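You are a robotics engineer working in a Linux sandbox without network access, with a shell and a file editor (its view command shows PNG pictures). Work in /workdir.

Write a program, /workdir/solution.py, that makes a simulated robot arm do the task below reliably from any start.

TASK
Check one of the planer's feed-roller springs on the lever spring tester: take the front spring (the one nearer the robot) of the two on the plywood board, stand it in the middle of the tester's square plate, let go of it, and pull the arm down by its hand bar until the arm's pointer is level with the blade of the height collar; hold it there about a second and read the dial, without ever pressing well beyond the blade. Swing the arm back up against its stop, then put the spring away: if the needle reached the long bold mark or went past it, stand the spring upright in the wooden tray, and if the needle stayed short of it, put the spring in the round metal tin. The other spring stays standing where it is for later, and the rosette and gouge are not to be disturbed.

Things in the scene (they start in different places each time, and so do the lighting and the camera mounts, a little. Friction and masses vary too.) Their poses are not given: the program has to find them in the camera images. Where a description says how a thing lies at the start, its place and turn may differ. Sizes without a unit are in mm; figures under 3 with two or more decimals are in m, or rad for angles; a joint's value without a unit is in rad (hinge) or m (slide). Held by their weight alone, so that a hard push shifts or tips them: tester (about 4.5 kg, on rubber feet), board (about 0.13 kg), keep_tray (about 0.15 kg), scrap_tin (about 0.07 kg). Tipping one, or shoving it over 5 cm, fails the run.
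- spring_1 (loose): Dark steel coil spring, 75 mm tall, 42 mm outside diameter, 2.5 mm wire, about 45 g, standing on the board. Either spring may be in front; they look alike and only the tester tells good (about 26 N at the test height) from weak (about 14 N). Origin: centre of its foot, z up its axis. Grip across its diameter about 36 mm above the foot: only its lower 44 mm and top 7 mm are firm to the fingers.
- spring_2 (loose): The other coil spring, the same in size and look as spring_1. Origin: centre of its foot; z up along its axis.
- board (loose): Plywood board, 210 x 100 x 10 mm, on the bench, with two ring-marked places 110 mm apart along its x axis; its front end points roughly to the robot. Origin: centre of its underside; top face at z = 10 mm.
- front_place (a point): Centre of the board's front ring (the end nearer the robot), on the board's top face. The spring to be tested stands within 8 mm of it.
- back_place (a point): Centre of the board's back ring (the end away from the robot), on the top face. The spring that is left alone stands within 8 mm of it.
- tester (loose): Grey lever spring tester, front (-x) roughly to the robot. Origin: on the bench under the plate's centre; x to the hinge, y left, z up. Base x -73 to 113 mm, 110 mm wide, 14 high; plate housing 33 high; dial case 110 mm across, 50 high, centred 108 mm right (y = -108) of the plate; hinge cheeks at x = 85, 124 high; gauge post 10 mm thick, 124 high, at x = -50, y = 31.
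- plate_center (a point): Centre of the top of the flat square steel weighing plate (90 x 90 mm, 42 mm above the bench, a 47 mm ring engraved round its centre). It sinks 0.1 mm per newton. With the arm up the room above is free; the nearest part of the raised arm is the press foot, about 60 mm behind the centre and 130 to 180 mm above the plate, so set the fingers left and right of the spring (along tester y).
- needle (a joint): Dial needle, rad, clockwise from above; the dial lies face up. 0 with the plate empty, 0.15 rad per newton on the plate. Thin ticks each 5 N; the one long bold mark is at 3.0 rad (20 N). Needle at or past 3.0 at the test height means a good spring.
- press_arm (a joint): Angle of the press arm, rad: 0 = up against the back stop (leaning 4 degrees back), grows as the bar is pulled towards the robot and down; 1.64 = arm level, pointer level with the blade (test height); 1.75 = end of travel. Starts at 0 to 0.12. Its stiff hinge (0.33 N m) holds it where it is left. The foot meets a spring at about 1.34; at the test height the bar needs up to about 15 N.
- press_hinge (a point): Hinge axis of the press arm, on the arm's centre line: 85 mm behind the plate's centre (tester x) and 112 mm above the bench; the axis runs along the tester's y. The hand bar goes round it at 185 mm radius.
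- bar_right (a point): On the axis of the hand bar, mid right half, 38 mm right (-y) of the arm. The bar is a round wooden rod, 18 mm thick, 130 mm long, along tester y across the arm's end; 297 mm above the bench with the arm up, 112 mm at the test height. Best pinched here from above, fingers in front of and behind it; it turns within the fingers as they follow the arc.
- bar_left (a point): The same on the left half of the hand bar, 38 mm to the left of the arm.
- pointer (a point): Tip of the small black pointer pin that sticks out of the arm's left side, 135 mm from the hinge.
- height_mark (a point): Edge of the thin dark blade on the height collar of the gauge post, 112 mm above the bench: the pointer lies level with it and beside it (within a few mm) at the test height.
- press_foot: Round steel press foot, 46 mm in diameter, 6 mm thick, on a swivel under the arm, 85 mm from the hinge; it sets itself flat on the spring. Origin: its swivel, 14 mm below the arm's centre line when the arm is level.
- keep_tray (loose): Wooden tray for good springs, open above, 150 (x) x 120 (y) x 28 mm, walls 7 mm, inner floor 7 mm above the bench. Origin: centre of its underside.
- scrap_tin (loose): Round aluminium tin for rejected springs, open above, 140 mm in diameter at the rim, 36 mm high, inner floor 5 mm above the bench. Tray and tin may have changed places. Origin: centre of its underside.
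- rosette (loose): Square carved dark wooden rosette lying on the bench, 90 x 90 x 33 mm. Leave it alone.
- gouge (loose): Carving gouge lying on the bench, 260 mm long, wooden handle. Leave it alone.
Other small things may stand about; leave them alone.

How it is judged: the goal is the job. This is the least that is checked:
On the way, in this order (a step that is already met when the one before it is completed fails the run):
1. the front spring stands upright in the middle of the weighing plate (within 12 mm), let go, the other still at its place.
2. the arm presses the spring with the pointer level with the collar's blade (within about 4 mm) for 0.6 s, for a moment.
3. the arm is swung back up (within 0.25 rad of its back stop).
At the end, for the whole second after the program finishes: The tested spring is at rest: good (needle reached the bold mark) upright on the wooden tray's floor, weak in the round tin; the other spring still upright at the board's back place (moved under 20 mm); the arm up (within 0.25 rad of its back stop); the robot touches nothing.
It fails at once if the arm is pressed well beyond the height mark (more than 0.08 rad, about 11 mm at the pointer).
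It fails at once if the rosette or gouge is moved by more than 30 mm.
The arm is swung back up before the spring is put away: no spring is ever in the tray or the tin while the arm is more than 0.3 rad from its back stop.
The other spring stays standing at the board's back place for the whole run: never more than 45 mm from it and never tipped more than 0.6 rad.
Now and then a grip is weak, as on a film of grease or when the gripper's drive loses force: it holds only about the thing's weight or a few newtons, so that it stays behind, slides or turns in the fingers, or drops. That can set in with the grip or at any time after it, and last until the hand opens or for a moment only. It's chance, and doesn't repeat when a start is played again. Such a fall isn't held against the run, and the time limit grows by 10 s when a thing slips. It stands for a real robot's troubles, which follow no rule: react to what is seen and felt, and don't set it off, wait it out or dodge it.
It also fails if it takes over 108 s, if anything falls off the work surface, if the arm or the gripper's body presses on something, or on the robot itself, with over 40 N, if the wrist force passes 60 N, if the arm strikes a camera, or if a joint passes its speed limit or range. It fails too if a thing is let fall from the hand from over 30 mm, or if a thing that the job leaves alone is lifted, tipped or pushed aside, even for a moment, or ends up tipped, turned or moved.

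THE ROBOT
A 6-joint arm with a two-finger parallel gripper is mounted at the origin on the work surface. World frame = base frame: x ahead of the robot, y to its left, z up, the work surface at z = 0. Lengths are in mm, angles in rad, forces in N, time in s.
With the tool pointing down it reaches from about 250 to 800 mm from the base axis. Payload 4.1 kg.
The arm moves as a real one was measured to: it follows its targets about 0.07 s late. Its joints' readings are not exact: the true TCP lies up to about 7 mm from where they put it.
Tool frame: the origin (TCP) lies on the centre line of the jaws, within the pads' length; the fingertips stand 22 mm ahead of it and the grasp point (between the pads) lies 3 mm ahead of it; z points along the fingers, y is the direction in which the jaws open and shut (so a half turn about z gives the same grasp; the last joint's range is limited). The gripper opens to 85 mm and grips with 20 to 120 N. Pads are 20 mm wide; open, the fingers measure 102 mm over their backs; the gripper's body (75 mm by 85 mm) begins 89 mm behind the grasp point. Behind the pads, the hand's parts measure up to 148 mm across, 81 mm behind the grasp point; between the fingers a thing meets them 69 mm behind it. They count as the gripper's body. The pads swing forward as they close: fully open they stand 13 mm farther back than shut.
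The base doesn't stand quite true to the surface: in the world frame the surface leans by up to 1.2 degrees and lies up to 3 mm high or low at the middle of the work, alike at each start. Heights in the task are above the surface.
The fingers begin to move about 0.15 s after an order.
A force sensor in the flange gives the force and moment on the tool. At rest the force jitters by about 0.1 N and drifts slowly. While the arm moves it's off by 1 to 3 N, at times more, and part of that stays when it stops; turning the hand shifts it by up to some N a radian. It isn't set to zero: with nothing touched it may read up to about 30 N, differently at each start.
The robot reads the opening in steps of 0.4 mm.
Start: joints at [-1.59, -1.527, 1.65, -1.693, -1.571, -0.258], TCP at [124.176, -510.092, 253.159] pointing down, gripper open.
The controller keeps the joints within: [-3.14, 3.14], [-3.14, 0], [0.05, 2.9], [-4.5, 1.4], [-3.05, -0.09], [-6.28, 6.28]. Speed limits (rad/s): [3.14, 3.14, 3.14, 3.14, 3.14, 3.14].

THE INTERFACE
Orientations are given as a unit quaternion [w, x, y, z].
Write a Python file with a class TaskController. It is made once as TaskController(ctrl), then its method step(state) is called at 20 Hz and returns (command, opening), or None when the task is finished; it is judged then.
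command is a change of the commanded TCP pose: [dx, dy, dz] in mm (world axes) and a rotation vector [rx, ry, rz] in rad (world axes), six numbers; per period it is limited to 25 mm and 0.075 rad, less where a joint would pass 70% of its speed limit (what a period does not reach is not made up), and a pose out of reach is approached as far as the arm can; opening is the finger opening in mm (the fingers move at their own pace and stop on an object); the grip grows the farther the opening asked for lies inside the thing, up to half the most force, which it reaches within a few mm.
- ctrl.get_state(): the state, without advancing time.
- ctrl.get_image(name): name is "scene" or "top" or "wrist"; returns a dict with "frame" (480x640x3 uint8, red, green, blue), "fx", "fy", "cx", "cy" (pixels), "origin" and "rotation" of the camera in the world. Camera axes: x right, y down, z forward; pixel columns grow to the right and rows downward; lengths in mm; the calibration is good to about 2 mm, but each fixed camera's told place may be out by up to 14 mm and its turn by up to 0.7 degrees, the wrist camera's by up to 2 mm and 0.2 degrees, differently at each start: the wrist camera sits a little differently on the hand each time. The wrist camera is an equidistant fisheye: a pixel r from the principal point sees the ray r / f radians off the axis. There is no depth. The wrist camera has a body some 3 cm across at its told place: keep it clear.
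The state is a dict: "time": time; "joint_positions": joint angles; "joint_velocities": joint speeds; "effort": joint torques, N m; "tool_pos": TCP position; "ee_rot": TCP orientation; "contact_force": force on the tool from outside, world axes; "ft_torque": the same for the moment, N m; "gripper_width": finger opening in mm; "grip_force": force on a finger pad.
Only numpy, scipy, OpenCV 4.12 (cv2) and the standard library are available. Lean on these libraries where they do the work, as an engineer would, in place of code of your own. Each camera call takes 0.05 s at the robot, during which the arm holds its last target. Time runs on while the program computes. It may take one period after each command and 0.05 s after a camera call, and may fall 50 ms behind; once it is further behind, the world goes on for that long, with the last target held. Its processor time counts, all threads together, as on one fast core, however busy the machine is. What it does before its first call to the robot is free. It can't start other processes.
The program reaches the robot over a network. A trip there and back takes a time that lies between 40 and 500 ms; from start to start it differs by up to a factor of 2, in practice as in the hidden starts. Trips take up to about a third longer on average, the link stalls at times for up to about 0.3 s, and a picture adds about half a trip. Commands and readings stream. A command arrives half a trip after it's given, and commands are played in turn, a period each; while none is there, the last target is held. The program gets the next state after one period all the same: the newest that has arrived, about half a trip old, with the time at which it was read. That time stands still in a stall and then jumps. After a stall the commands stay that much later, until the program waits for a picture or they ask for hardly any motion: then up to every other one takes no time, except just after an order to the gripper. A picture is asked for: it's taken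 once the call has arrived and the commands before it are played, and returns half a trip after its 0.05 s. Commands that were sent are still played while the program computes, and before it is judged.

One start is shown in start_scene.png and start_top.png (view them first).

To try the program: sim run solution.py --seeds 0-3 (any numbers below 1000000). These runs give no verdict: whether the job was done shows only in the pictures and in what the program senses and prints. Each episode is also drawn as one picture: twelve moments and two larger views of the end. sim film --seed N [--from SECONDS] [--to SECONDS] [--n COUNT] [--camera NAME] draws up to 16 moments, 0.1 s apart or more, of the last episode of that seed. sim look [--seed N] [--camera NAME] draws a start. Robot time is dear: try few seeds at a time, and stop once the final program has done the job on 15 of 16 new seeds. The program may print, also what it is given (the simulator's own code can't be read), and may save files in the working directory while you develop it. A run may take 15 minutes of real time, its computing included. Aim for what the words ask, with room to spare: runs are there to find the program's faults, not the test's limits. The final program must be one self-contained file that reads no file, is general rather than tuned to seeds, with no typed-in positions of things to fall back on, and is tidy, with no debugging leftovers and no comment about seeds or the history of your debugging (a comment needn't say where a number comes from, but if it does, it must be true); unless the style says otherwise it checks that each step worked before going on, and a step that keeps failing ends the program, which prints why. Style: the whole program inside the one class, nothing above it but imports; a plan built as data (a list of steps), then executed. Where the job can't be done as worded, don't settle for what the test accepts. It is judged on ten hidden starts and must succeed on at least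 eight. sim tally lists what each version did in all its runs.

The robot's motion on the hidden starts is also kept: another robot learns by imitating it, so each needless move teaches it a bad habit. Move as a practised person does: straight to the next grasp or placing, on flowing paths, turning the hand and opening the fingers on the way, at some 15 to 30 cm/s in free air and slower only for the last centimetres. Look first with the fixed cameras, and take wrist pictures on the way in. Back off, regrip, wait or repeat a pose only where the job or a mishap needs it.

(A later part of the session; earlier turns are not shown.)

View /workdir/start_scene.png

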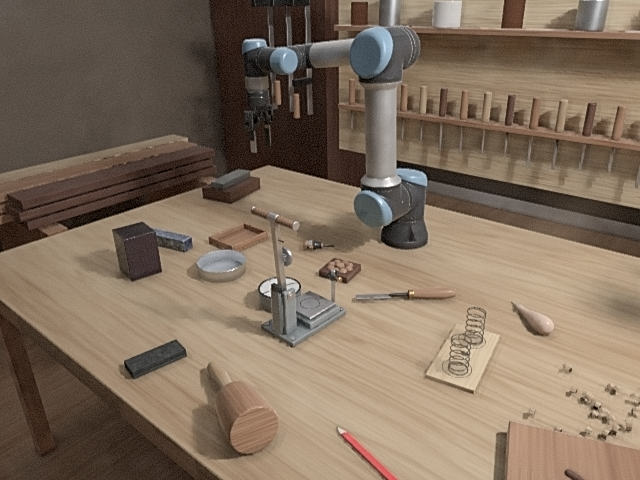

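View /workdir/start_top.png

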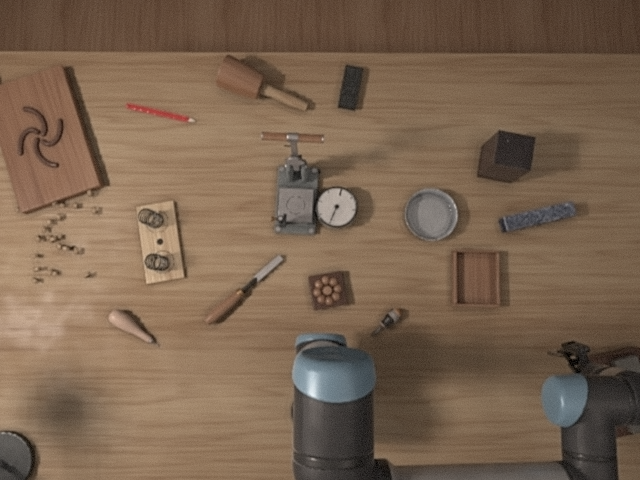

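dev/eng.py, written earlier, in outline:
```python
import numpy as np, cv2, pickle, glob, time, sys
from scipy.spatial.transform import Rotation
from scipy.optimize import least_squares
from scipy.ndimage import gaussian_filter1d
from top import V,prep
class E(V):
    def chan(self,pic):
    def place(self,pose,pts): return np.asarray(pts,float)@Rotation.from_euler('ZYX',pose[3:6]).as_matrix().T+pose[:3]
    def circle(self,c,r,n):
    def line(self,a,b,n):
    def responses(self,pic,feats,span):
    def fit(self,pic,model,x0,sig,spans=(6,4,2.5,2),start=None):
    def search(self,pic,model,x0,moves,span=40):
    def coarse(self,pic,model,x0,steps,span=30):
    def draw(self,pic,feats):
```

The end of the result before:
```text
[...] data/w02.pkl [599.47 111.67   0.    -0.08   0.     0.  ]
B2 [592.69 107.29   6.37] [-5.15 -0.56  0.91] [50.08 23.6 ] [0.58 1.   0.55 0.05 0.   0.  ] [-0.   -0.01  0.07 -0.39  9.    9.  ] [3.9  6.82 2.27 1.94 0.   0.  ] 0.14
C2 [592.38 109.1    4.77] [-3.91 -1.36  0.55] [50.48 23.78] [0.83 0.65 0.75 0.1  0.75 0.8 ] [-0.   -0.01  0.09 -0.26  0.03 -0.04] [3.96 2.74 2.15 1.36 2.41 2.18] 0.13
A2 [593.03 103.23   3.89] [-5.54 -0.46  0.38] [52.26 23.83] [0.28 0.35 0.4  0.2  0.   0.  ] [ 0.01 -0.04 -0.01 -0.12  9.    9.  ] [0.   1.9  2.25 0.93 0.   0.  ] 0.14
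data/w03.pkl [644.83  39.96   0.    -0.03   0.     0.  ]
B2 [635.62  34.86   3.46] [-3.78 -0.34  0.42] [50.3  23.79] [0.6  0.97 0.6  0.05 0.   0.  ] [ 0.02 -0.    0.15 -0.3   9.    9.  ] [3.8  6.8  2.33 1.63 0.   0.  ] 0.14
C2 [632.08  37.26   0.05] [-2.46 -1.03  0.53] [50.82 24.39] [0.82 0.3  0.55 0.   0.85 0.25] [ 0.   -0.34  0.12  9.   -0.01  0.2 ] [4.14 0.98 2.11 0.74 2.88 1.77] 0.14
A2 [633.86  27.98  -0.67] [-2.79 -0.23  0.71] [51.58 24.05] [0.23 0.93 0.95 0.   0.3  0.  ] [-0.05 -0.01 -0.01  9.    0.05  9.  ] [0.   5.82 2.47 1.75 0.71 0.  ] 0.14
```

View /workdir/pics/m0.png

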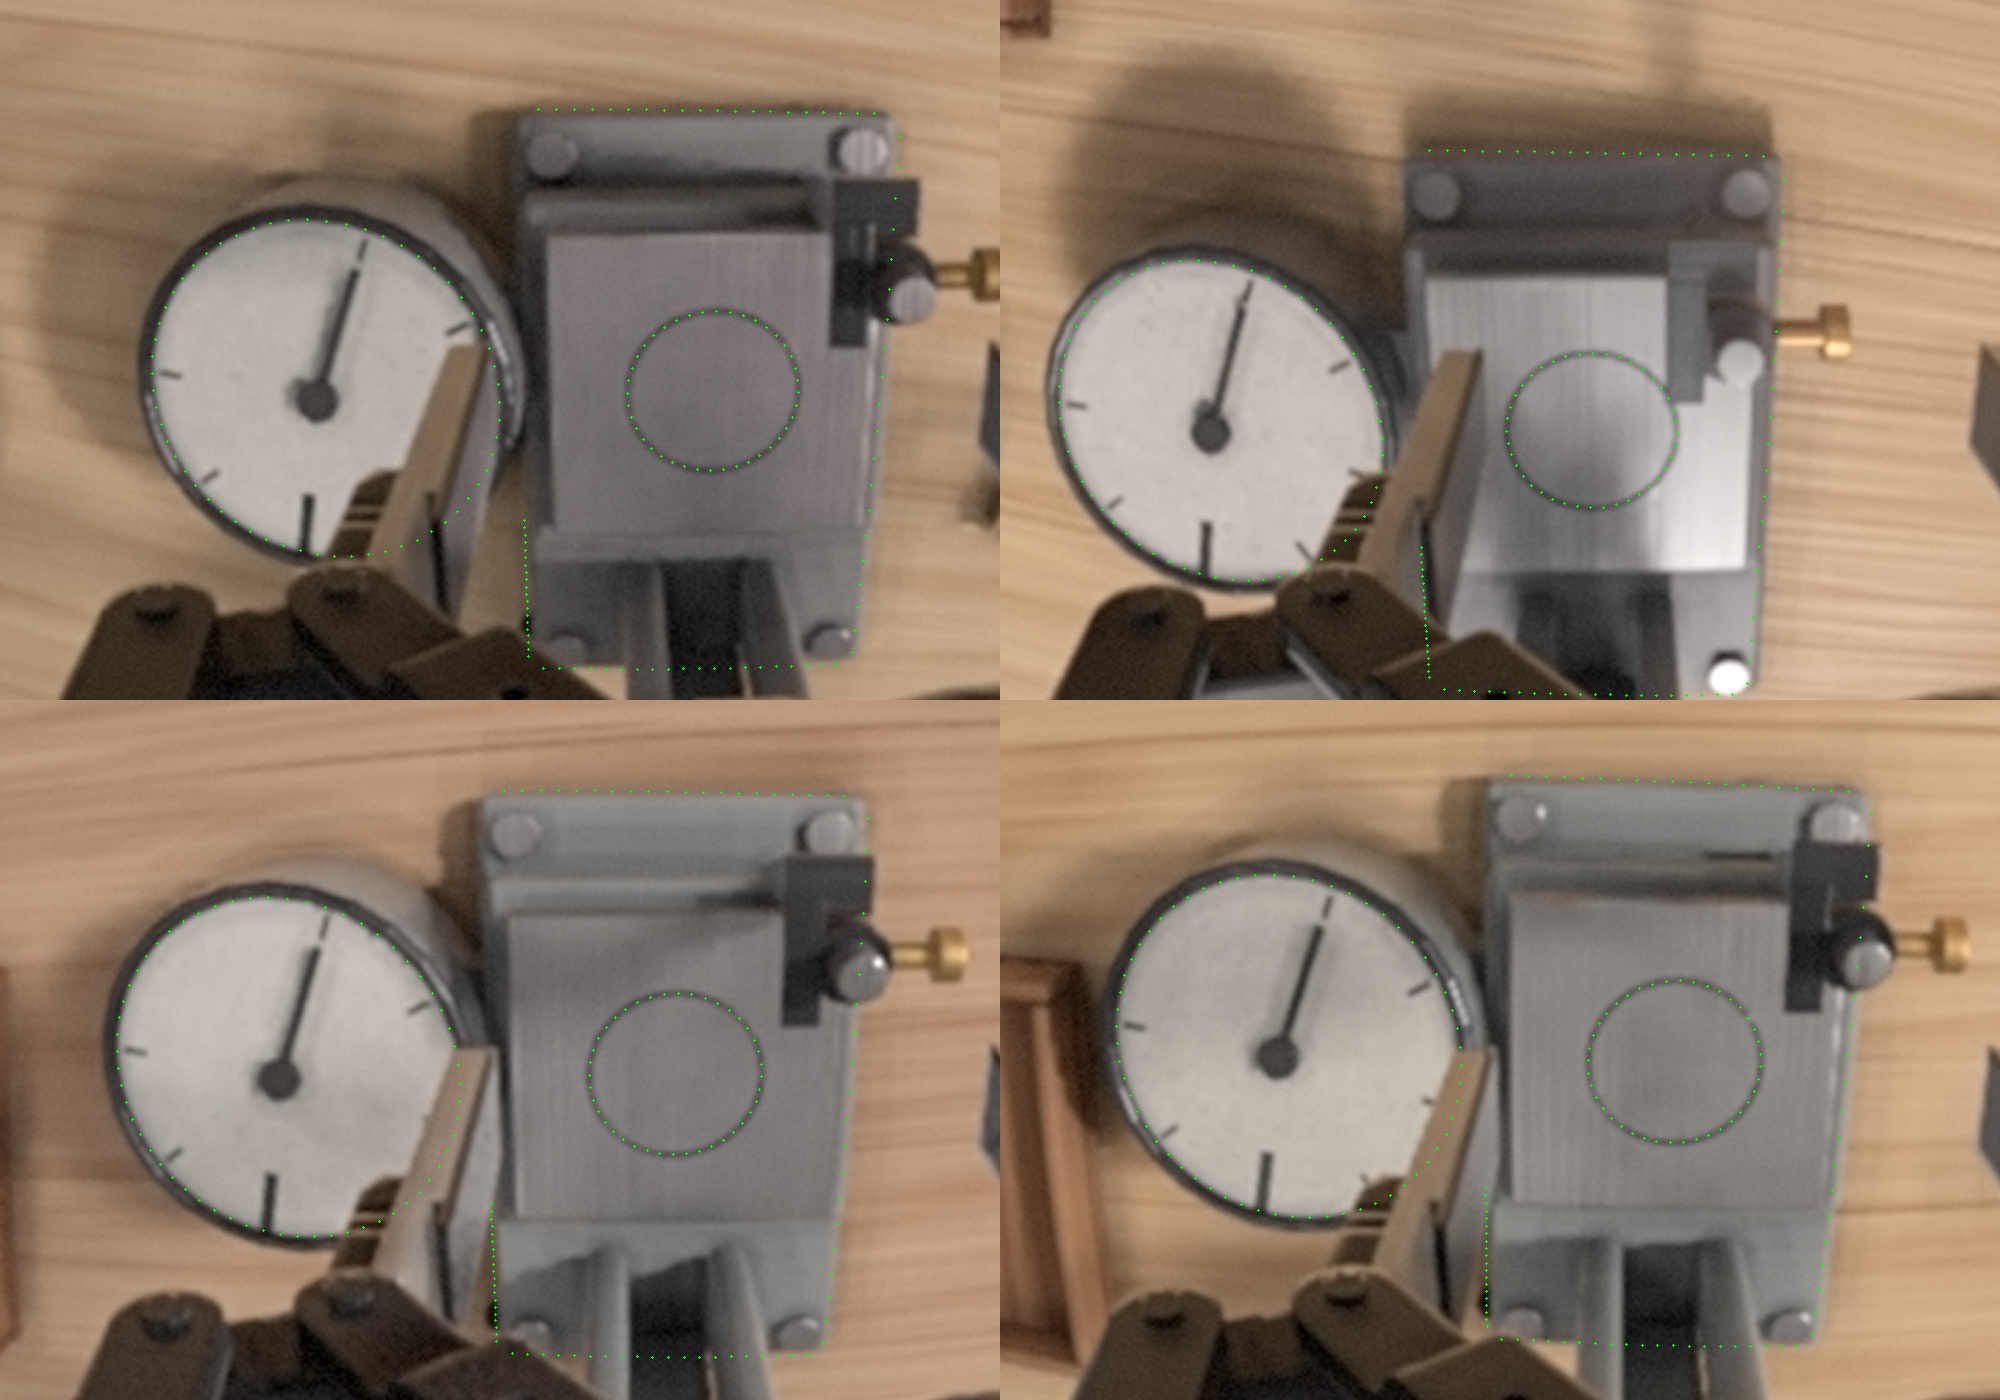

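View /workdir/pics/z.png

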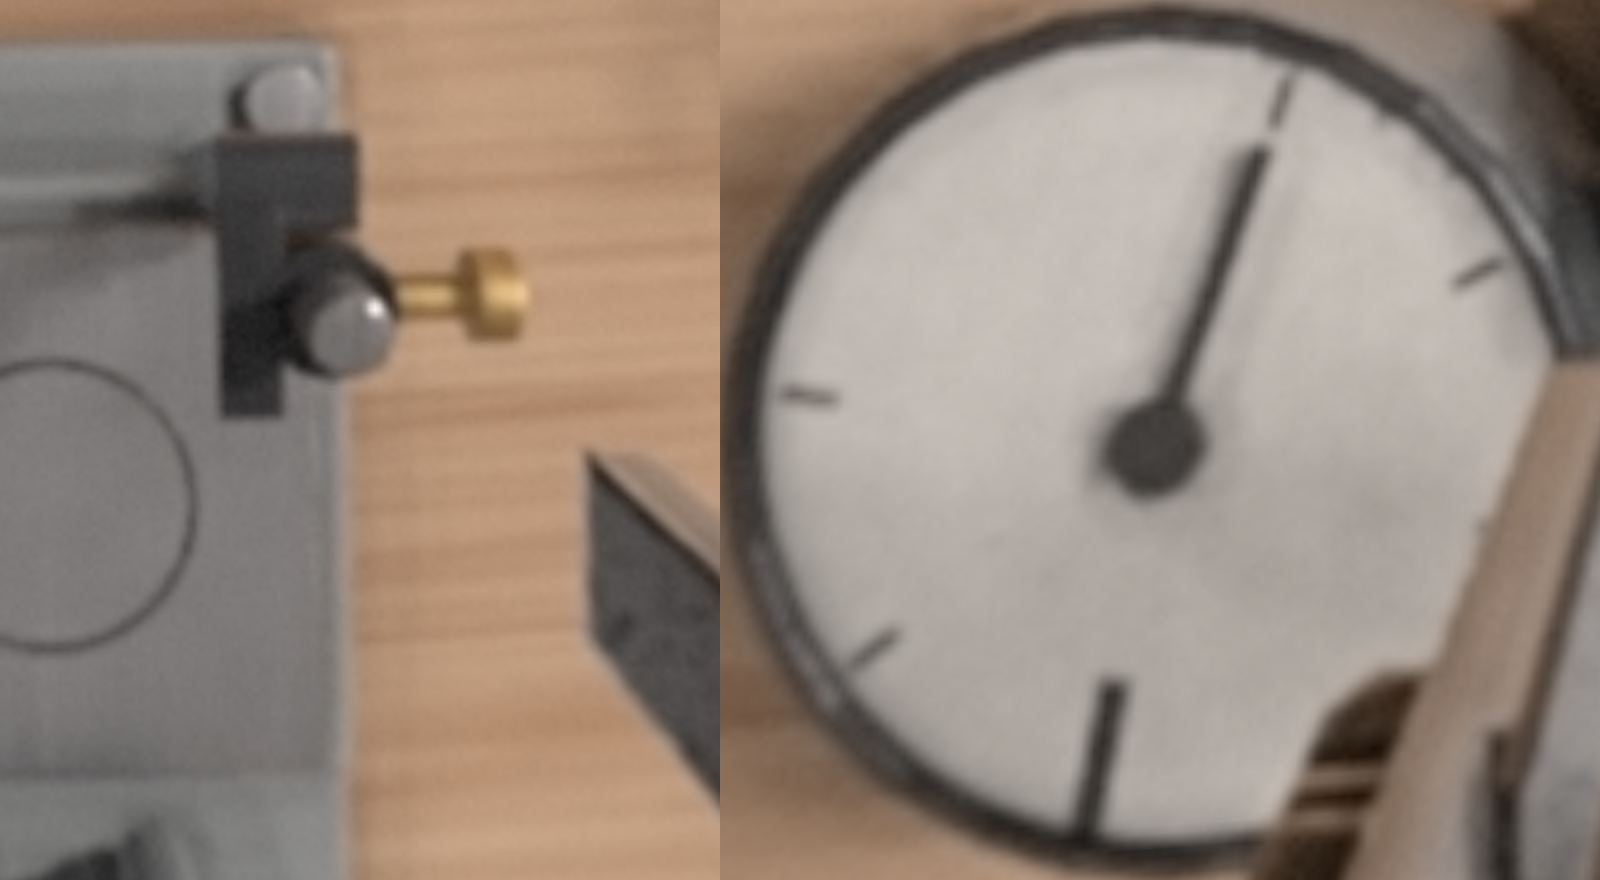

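```bash
cd /workdir; cat > dev/ba.py <<'E'
from eng import *
np.set_printoptions(precision=2,suppress=True,linewidth=200)
class F(E):
    def chan(s,pic):
        E.chan(s,pic); g=cv2.GaussianBlur(pic['frame'].astype(np.float32),(0,0),.7).mean(2); pic['lum']=g/np.median(g); return pic
    def project(s,pic,pts):
        uv=E.project(s,pic,pts); c=np.array([pic['cx'],pic['cy']]); r2=(((uv-c)/372)**2).sum(-1,keepdims=True)
        return c+(uv-c)*(1+s.k[0]+s.k[1]*r2)
    def model(s,x,g):
        rd,zd,rr,zf,a0,hp,bx0,bx1,by0,by1,bx2,by2=g[:12]
        f=[(*s.circle([0,-108,zd],rd,60),'lum','step',.02),(*s.circle([0,0,42],rr,40),'lum','line',.003)]
        for a,b in (((-1,1),(-1,-1)),((1,1),(-1,1)),((-1,-1),(1,-1)),((1,-1),(1,1))):
            P,T=s.line([*(hp*np.array(a)),42],[*(hp*np.array(b)),42],16); f.append((P[1:-1],T[1:-1],'lum','any',.008))
        for k in range(8):
            u=np.array([np.cos(a0-.75*k),np.sin(a0-.75*k),0]); c=np.array([0,-108,zf])
            f.append((*s.line(c+u*(33 if k==4 else 42),c+u*46,5 if k==4 else 2),'lum','line',.004))
        for a,b in (((bx0,by0+2),(bx0,by1-2)),((bx0+2,by0),(bx1-2,by0)),((bx1,by0+2),(bx1,by2-2)),((bx0+2,by1),(bx2-2,by1))):
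            f.append((*s.line([*a,112.5],[*b,112.5],6),'lum','any',.008))
        Rm=Rotation.from_euler('ZYX',x[3:6]).as_matrix()
        return [(P@Rm.T+x[:3],T@Rm.T,*r) for P,T,*r in f]
e=F(); e.k=[0,0]
g0=np.array([50,53,23.5,51,2.85,45,-73,-38,17,35,-62,25,0,0]); gs=np.array([1,4,.3,3,.05,.1,2,2,2,2,.1,.1,.005,.01]); g=g0.copy()
V_=[]
for f in sorted(glob.glob('data/w*.pkl')):
    D=pickle.load(open(f,'rb')); t,a=D['r']['tester'][:2]; x0=np.array([*t,0,a,0,0])
    for n in ('B2','C2','A2'):
        pic=e.chan(prep(D[n],True)); m=lambda x:e.model(x,g)
        x=e.coarse(pic,m,x0,{0:np.arange(-30,31,2.5),1:np.arange(-30,31,2.5),3:np.arange(-.08,.081,.02)})
        V_.append([pic,x])
sig=[10,10,8,.05,.015,.015]
for it in range(4):
    obs=[]
    for v in V_:
        v[1],q=e.fit(v[0],lambda x:e.model(x,g),v[1]*[1,1,1,1,0,0],sig,start=v[1]); off,uv,n,r=e.responses(v[0],e.model(v[1],g),2)
        res=np.concatenate(e.dbg[2]); obs.append((e.dbg[0],n,(np.concatenate(e.dbg[4])>1)&(abs(res)<1.5)))
    def res(p):
        g=p[:14]; e.k=g[12:]; X=p[14:].reshape(-1,6); out=[(g-g0)/gs]
        for (pic,_),x,(u,n,ok) in zip(V_,X,obs):
            r=((e.project(pic,np.vstack([f[0] for f in e.model(x,g)]))-u)*n).sum(1)[ok]/.3
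            out+=[np.sign(r)*np.sqrt(np.log1p(r*r)),x[4:]/.015]
        X=X.reshape(-1,3,6); out.append(((X-X.mean(1,keepdims=True))/[3,3,2,.004,.006,.006]).ravel())
        return np.concatenate(out)
    p=least_squares(res,np.r_[g,np.ravel([v[1] for v in V_])],x_scale='jac',max_nfev=10).x
    g=p[:14]; e.k=g[12:]; print(g[:12],g[12:]*100)
    for v,x in zip(V_,p[14:].reshape(-1,6)): v[1]=x
ims=[]
for pic,x in V_:
    x,q=e.fit(pic,lambda x:e.model(x,g),x*[1,1,1,1,0,0],sig,start=x); print(x[:3],np.degrees(x[3:]),np.array(q)[[0,1,2,3,4,5,10,14,15,16,17]]); ims.append(e.draw(pic,e.model(x,g)))
cv2.imwrite('pics/m0.png',np.vstack([np.hstack([ims[i][500:1200,400:1400],ims[i+1][300:1000,800:1500]]) for i in (0,6)]))
E
PYTHONPATH=dev python3 dev/ba.py
```

View /workdir/pics/m0.png

```text
Traceback (most recent call last):
  File "/workdir/dev/ba.py", line 1, in <module>
    from eng import *
  File "/workdir/dev/eng.py", line 1, in <module>
    import numpy as np, cv2, pickle, glob, time, sys
ModuleNotFoundError: No module named 'cv2'
```

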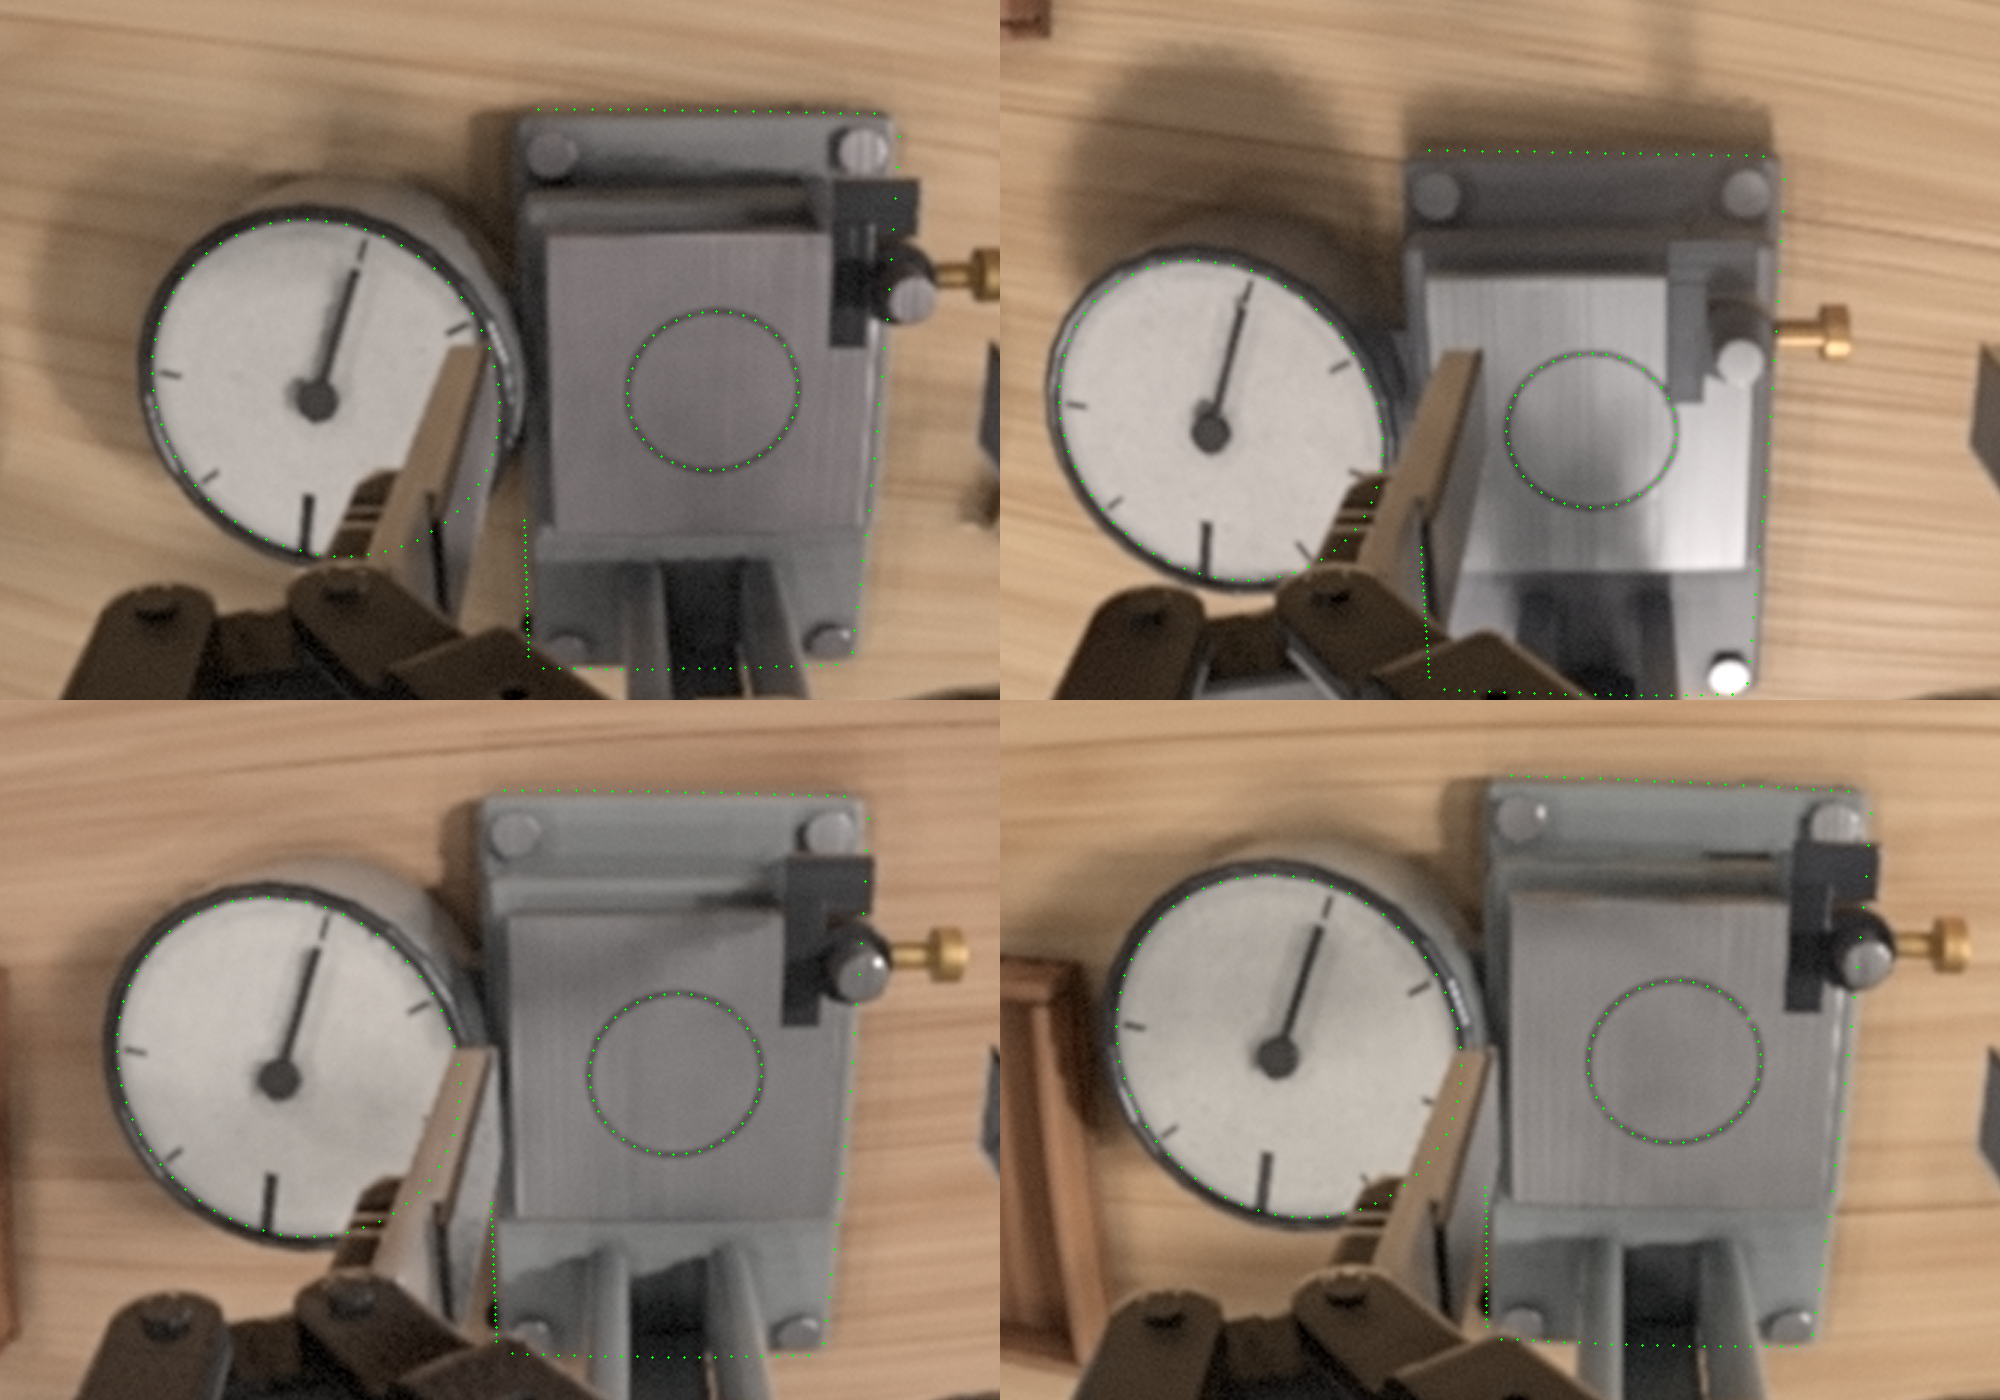

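```bash
cd /workdir; export OMP_NUM_THREADS=1; time python3 dev/ba.py
```

View /workdir/pics/m0.png

```text
[ 49.96  47.92  23.48  47.41   2.8   44.59 -72.34 -37.38  17.39  34.91 -62.    25.  ] [-0.07 -0.77]
[ 49.94  47.35  23.45  46.97   2.8   44.55 -72.19 -37.24  17.31  34.82 -62.    25.  ] [ 0.16 -1.25]
[ 49.93  47.18  23.43  46.78   2.79  44.53 -72.1  -37.17  17.37  34.88 -62.    25.  ] [ 0.25 -1.26]
[ 49.94  47.15  23.43  46.74   2.79  44.52 -72.08 -37.15  17.39  34.9  -62.    25.  ] [ 0.25 -1.23]
[610.28  38.04   8.1 ] [ 8.04 -0.94  0.76] [0.65 0.97 0.5  0.71 0.93 0.29 1.   0.5  0.83 1.   1.  ]
[611.86  39.8    8.31] [ 8.18 -0.74  0.63] [0.8  0.75 0.64 0.   1.   0.29 1.   1.   0.5  1.   0.  ]
[608.23  37.18   9.1 ] [ 7.82 -0.9  -0.04] [0.58 0.78 0.07 0.   0.36 0.   1.   0.83 0.   1.   1.  ]
[624.16   3.28   6.32] [ 7.5  -0.97  0.29] [0.57 1.   0.36 0.36 0.43 0.   0.6  0.67 0.17 1.   1.  ]
[624.96   7.33   6.3 ] [ 7.96 -1.21  0.29] [0.8  1.   0.86 0.71 0.79 0.   1.   1.   0.83 0.   1.  ]
[620.15   3.32  10.54] [ 6.41 -0.73  0.01] [0.   1.   0.07 0.   0.29 0.79 0.   0.   0.   0.   0.  ]
[592.16 107.1    7.94] [-4.61 -0.87  0.76] [0.65 1.   0.36 0.   0.86 0.43 1.   0.67 0.83 1.   1.  ]
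[591.92 109.08   7.23] [-4.3  -0.13  0.73] [0.75 0.68 0.14 0.07 0.79 0.07 1.   0.5  0.67 1.   0.67]
[589.89 105.44   8.57] [-4.66 -0.87 -0.04] [0.25 0.38 0.36 0.14 0.14 0.   0.   1.   0.17 0.   1.  ]
[634.47  35.07   7.02] [-2.95 -0.81  1.03] [0.7  0.97 0.36 0.5  0.86 0.07 1.   0.83 0.5  1.   0.83]
[633.17  37.03   6.99] [-2.64 -0.65  0.48] [0.77 0.4  0.21 0.29 1.   0.64 1.   1.   0.83 0.83 1.  ]
[631.    33.4    7.71] [-2.87 -0.65 -0.44] [0.23 0.93 0.14 0.   0.5  0.07 0.   0.67 0.   1.   0.67]

real	0m24.179s
user	0m24.059s
sys	0m0.248s
```

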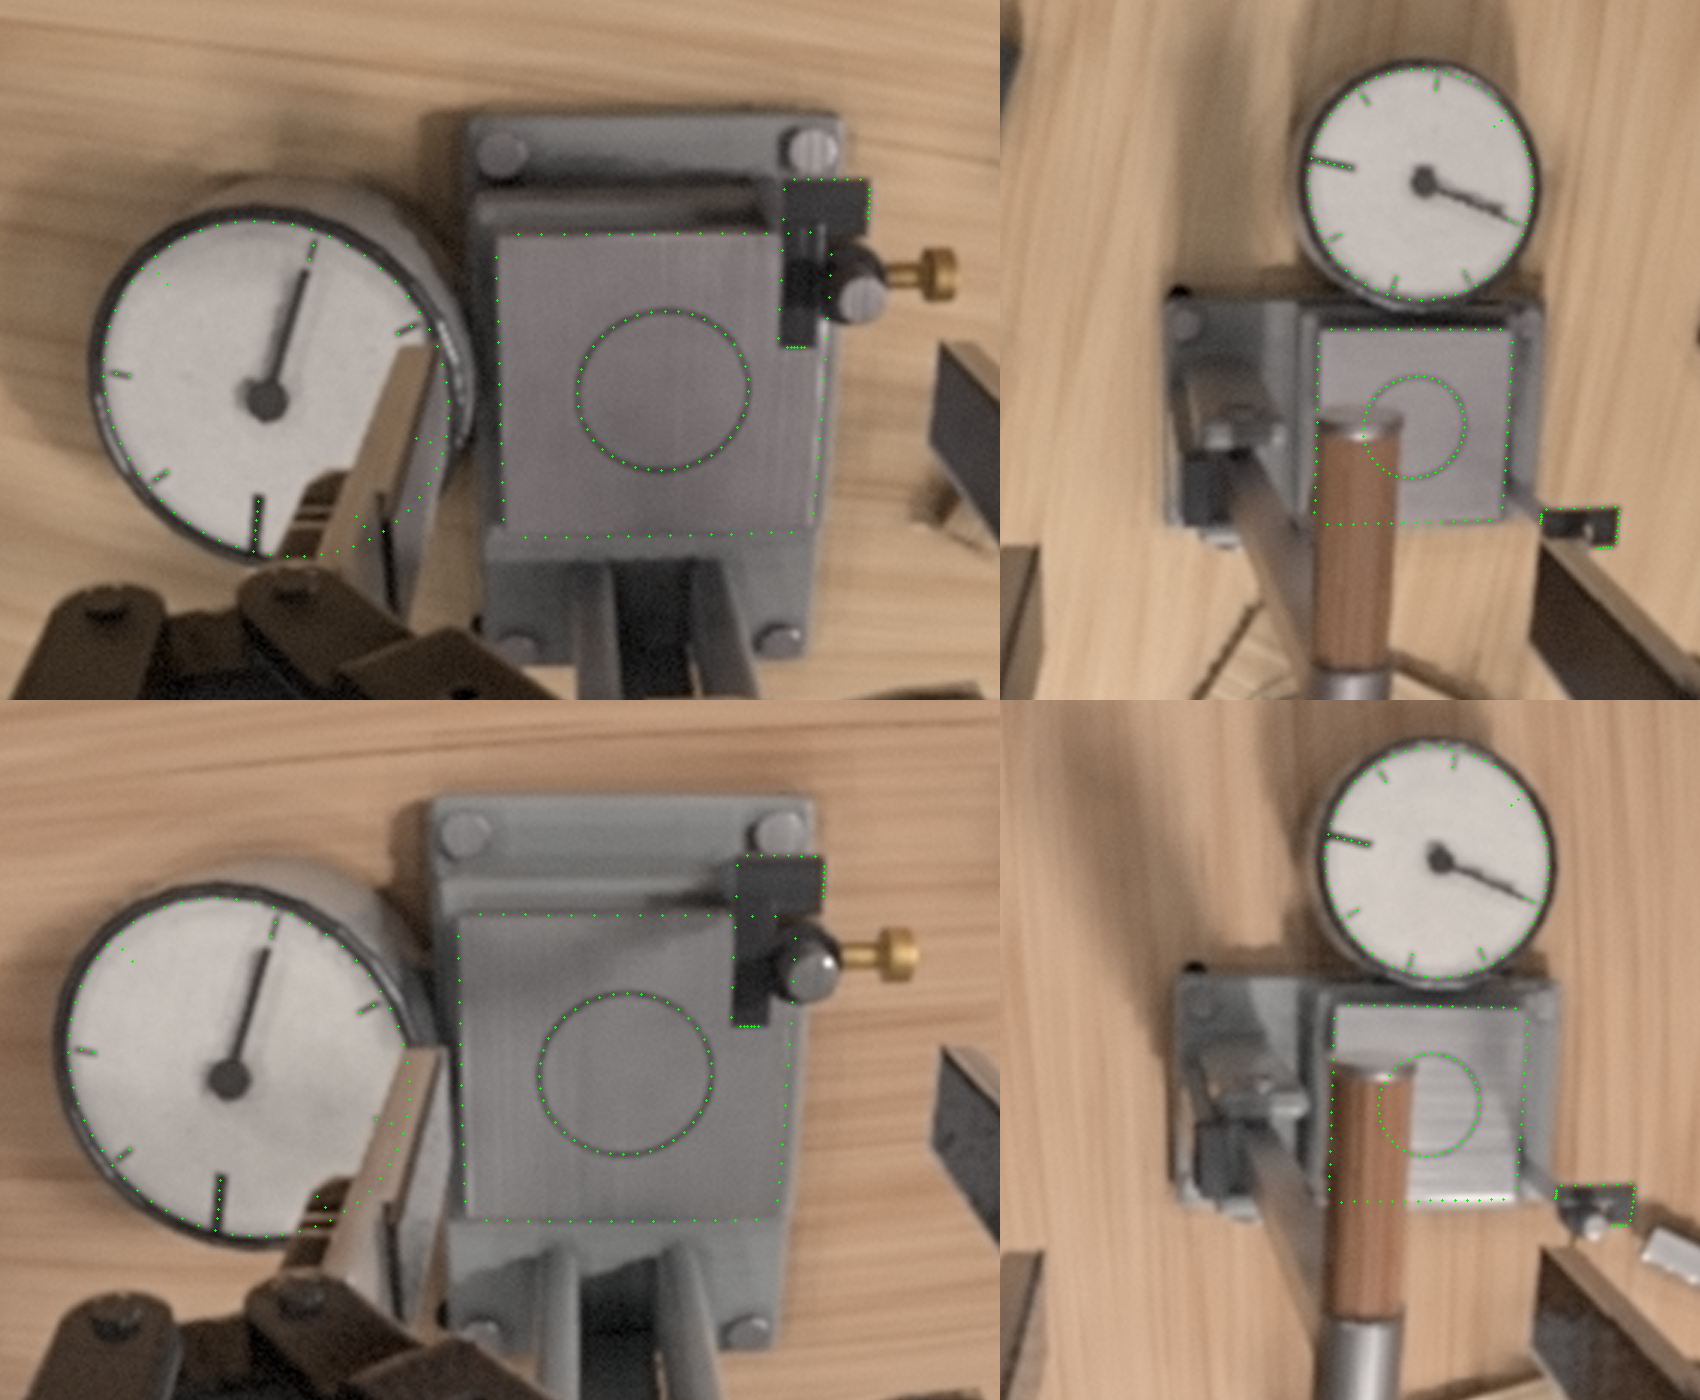

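```bash
cd /workdir; python3 - <<'E'
import pickle,cv2,numpy as np
z=lambda im,x,y,w,h,f: cv2.resize(im[y:y+h,x:x+w,::-1],None,fx=f,fy=f,interpolation=cv2.INTER_CUBIC)
D=[pickle.load(open('/workdir/data/w%02d.pkl'%k,'rb')) for k in range(4)]
c=pickle.load(open('/workdir/data/cap01.pkl','rb'))
a=np.hstack([z(D[0]['B2']['frame'],520,180,120,100,7),z(D[2]['B2']['frame'],515,140,120,100,7)])
b=np.hstack([z(D[2]['B2']['frame'],515,255,120,100,7),z(c['scene']['frame'],315,305,96,80,8.75)])
cv2.imwrite('pics/z.png',np.vstack([a,b]))
E
```

View /workdir/pics/z.png

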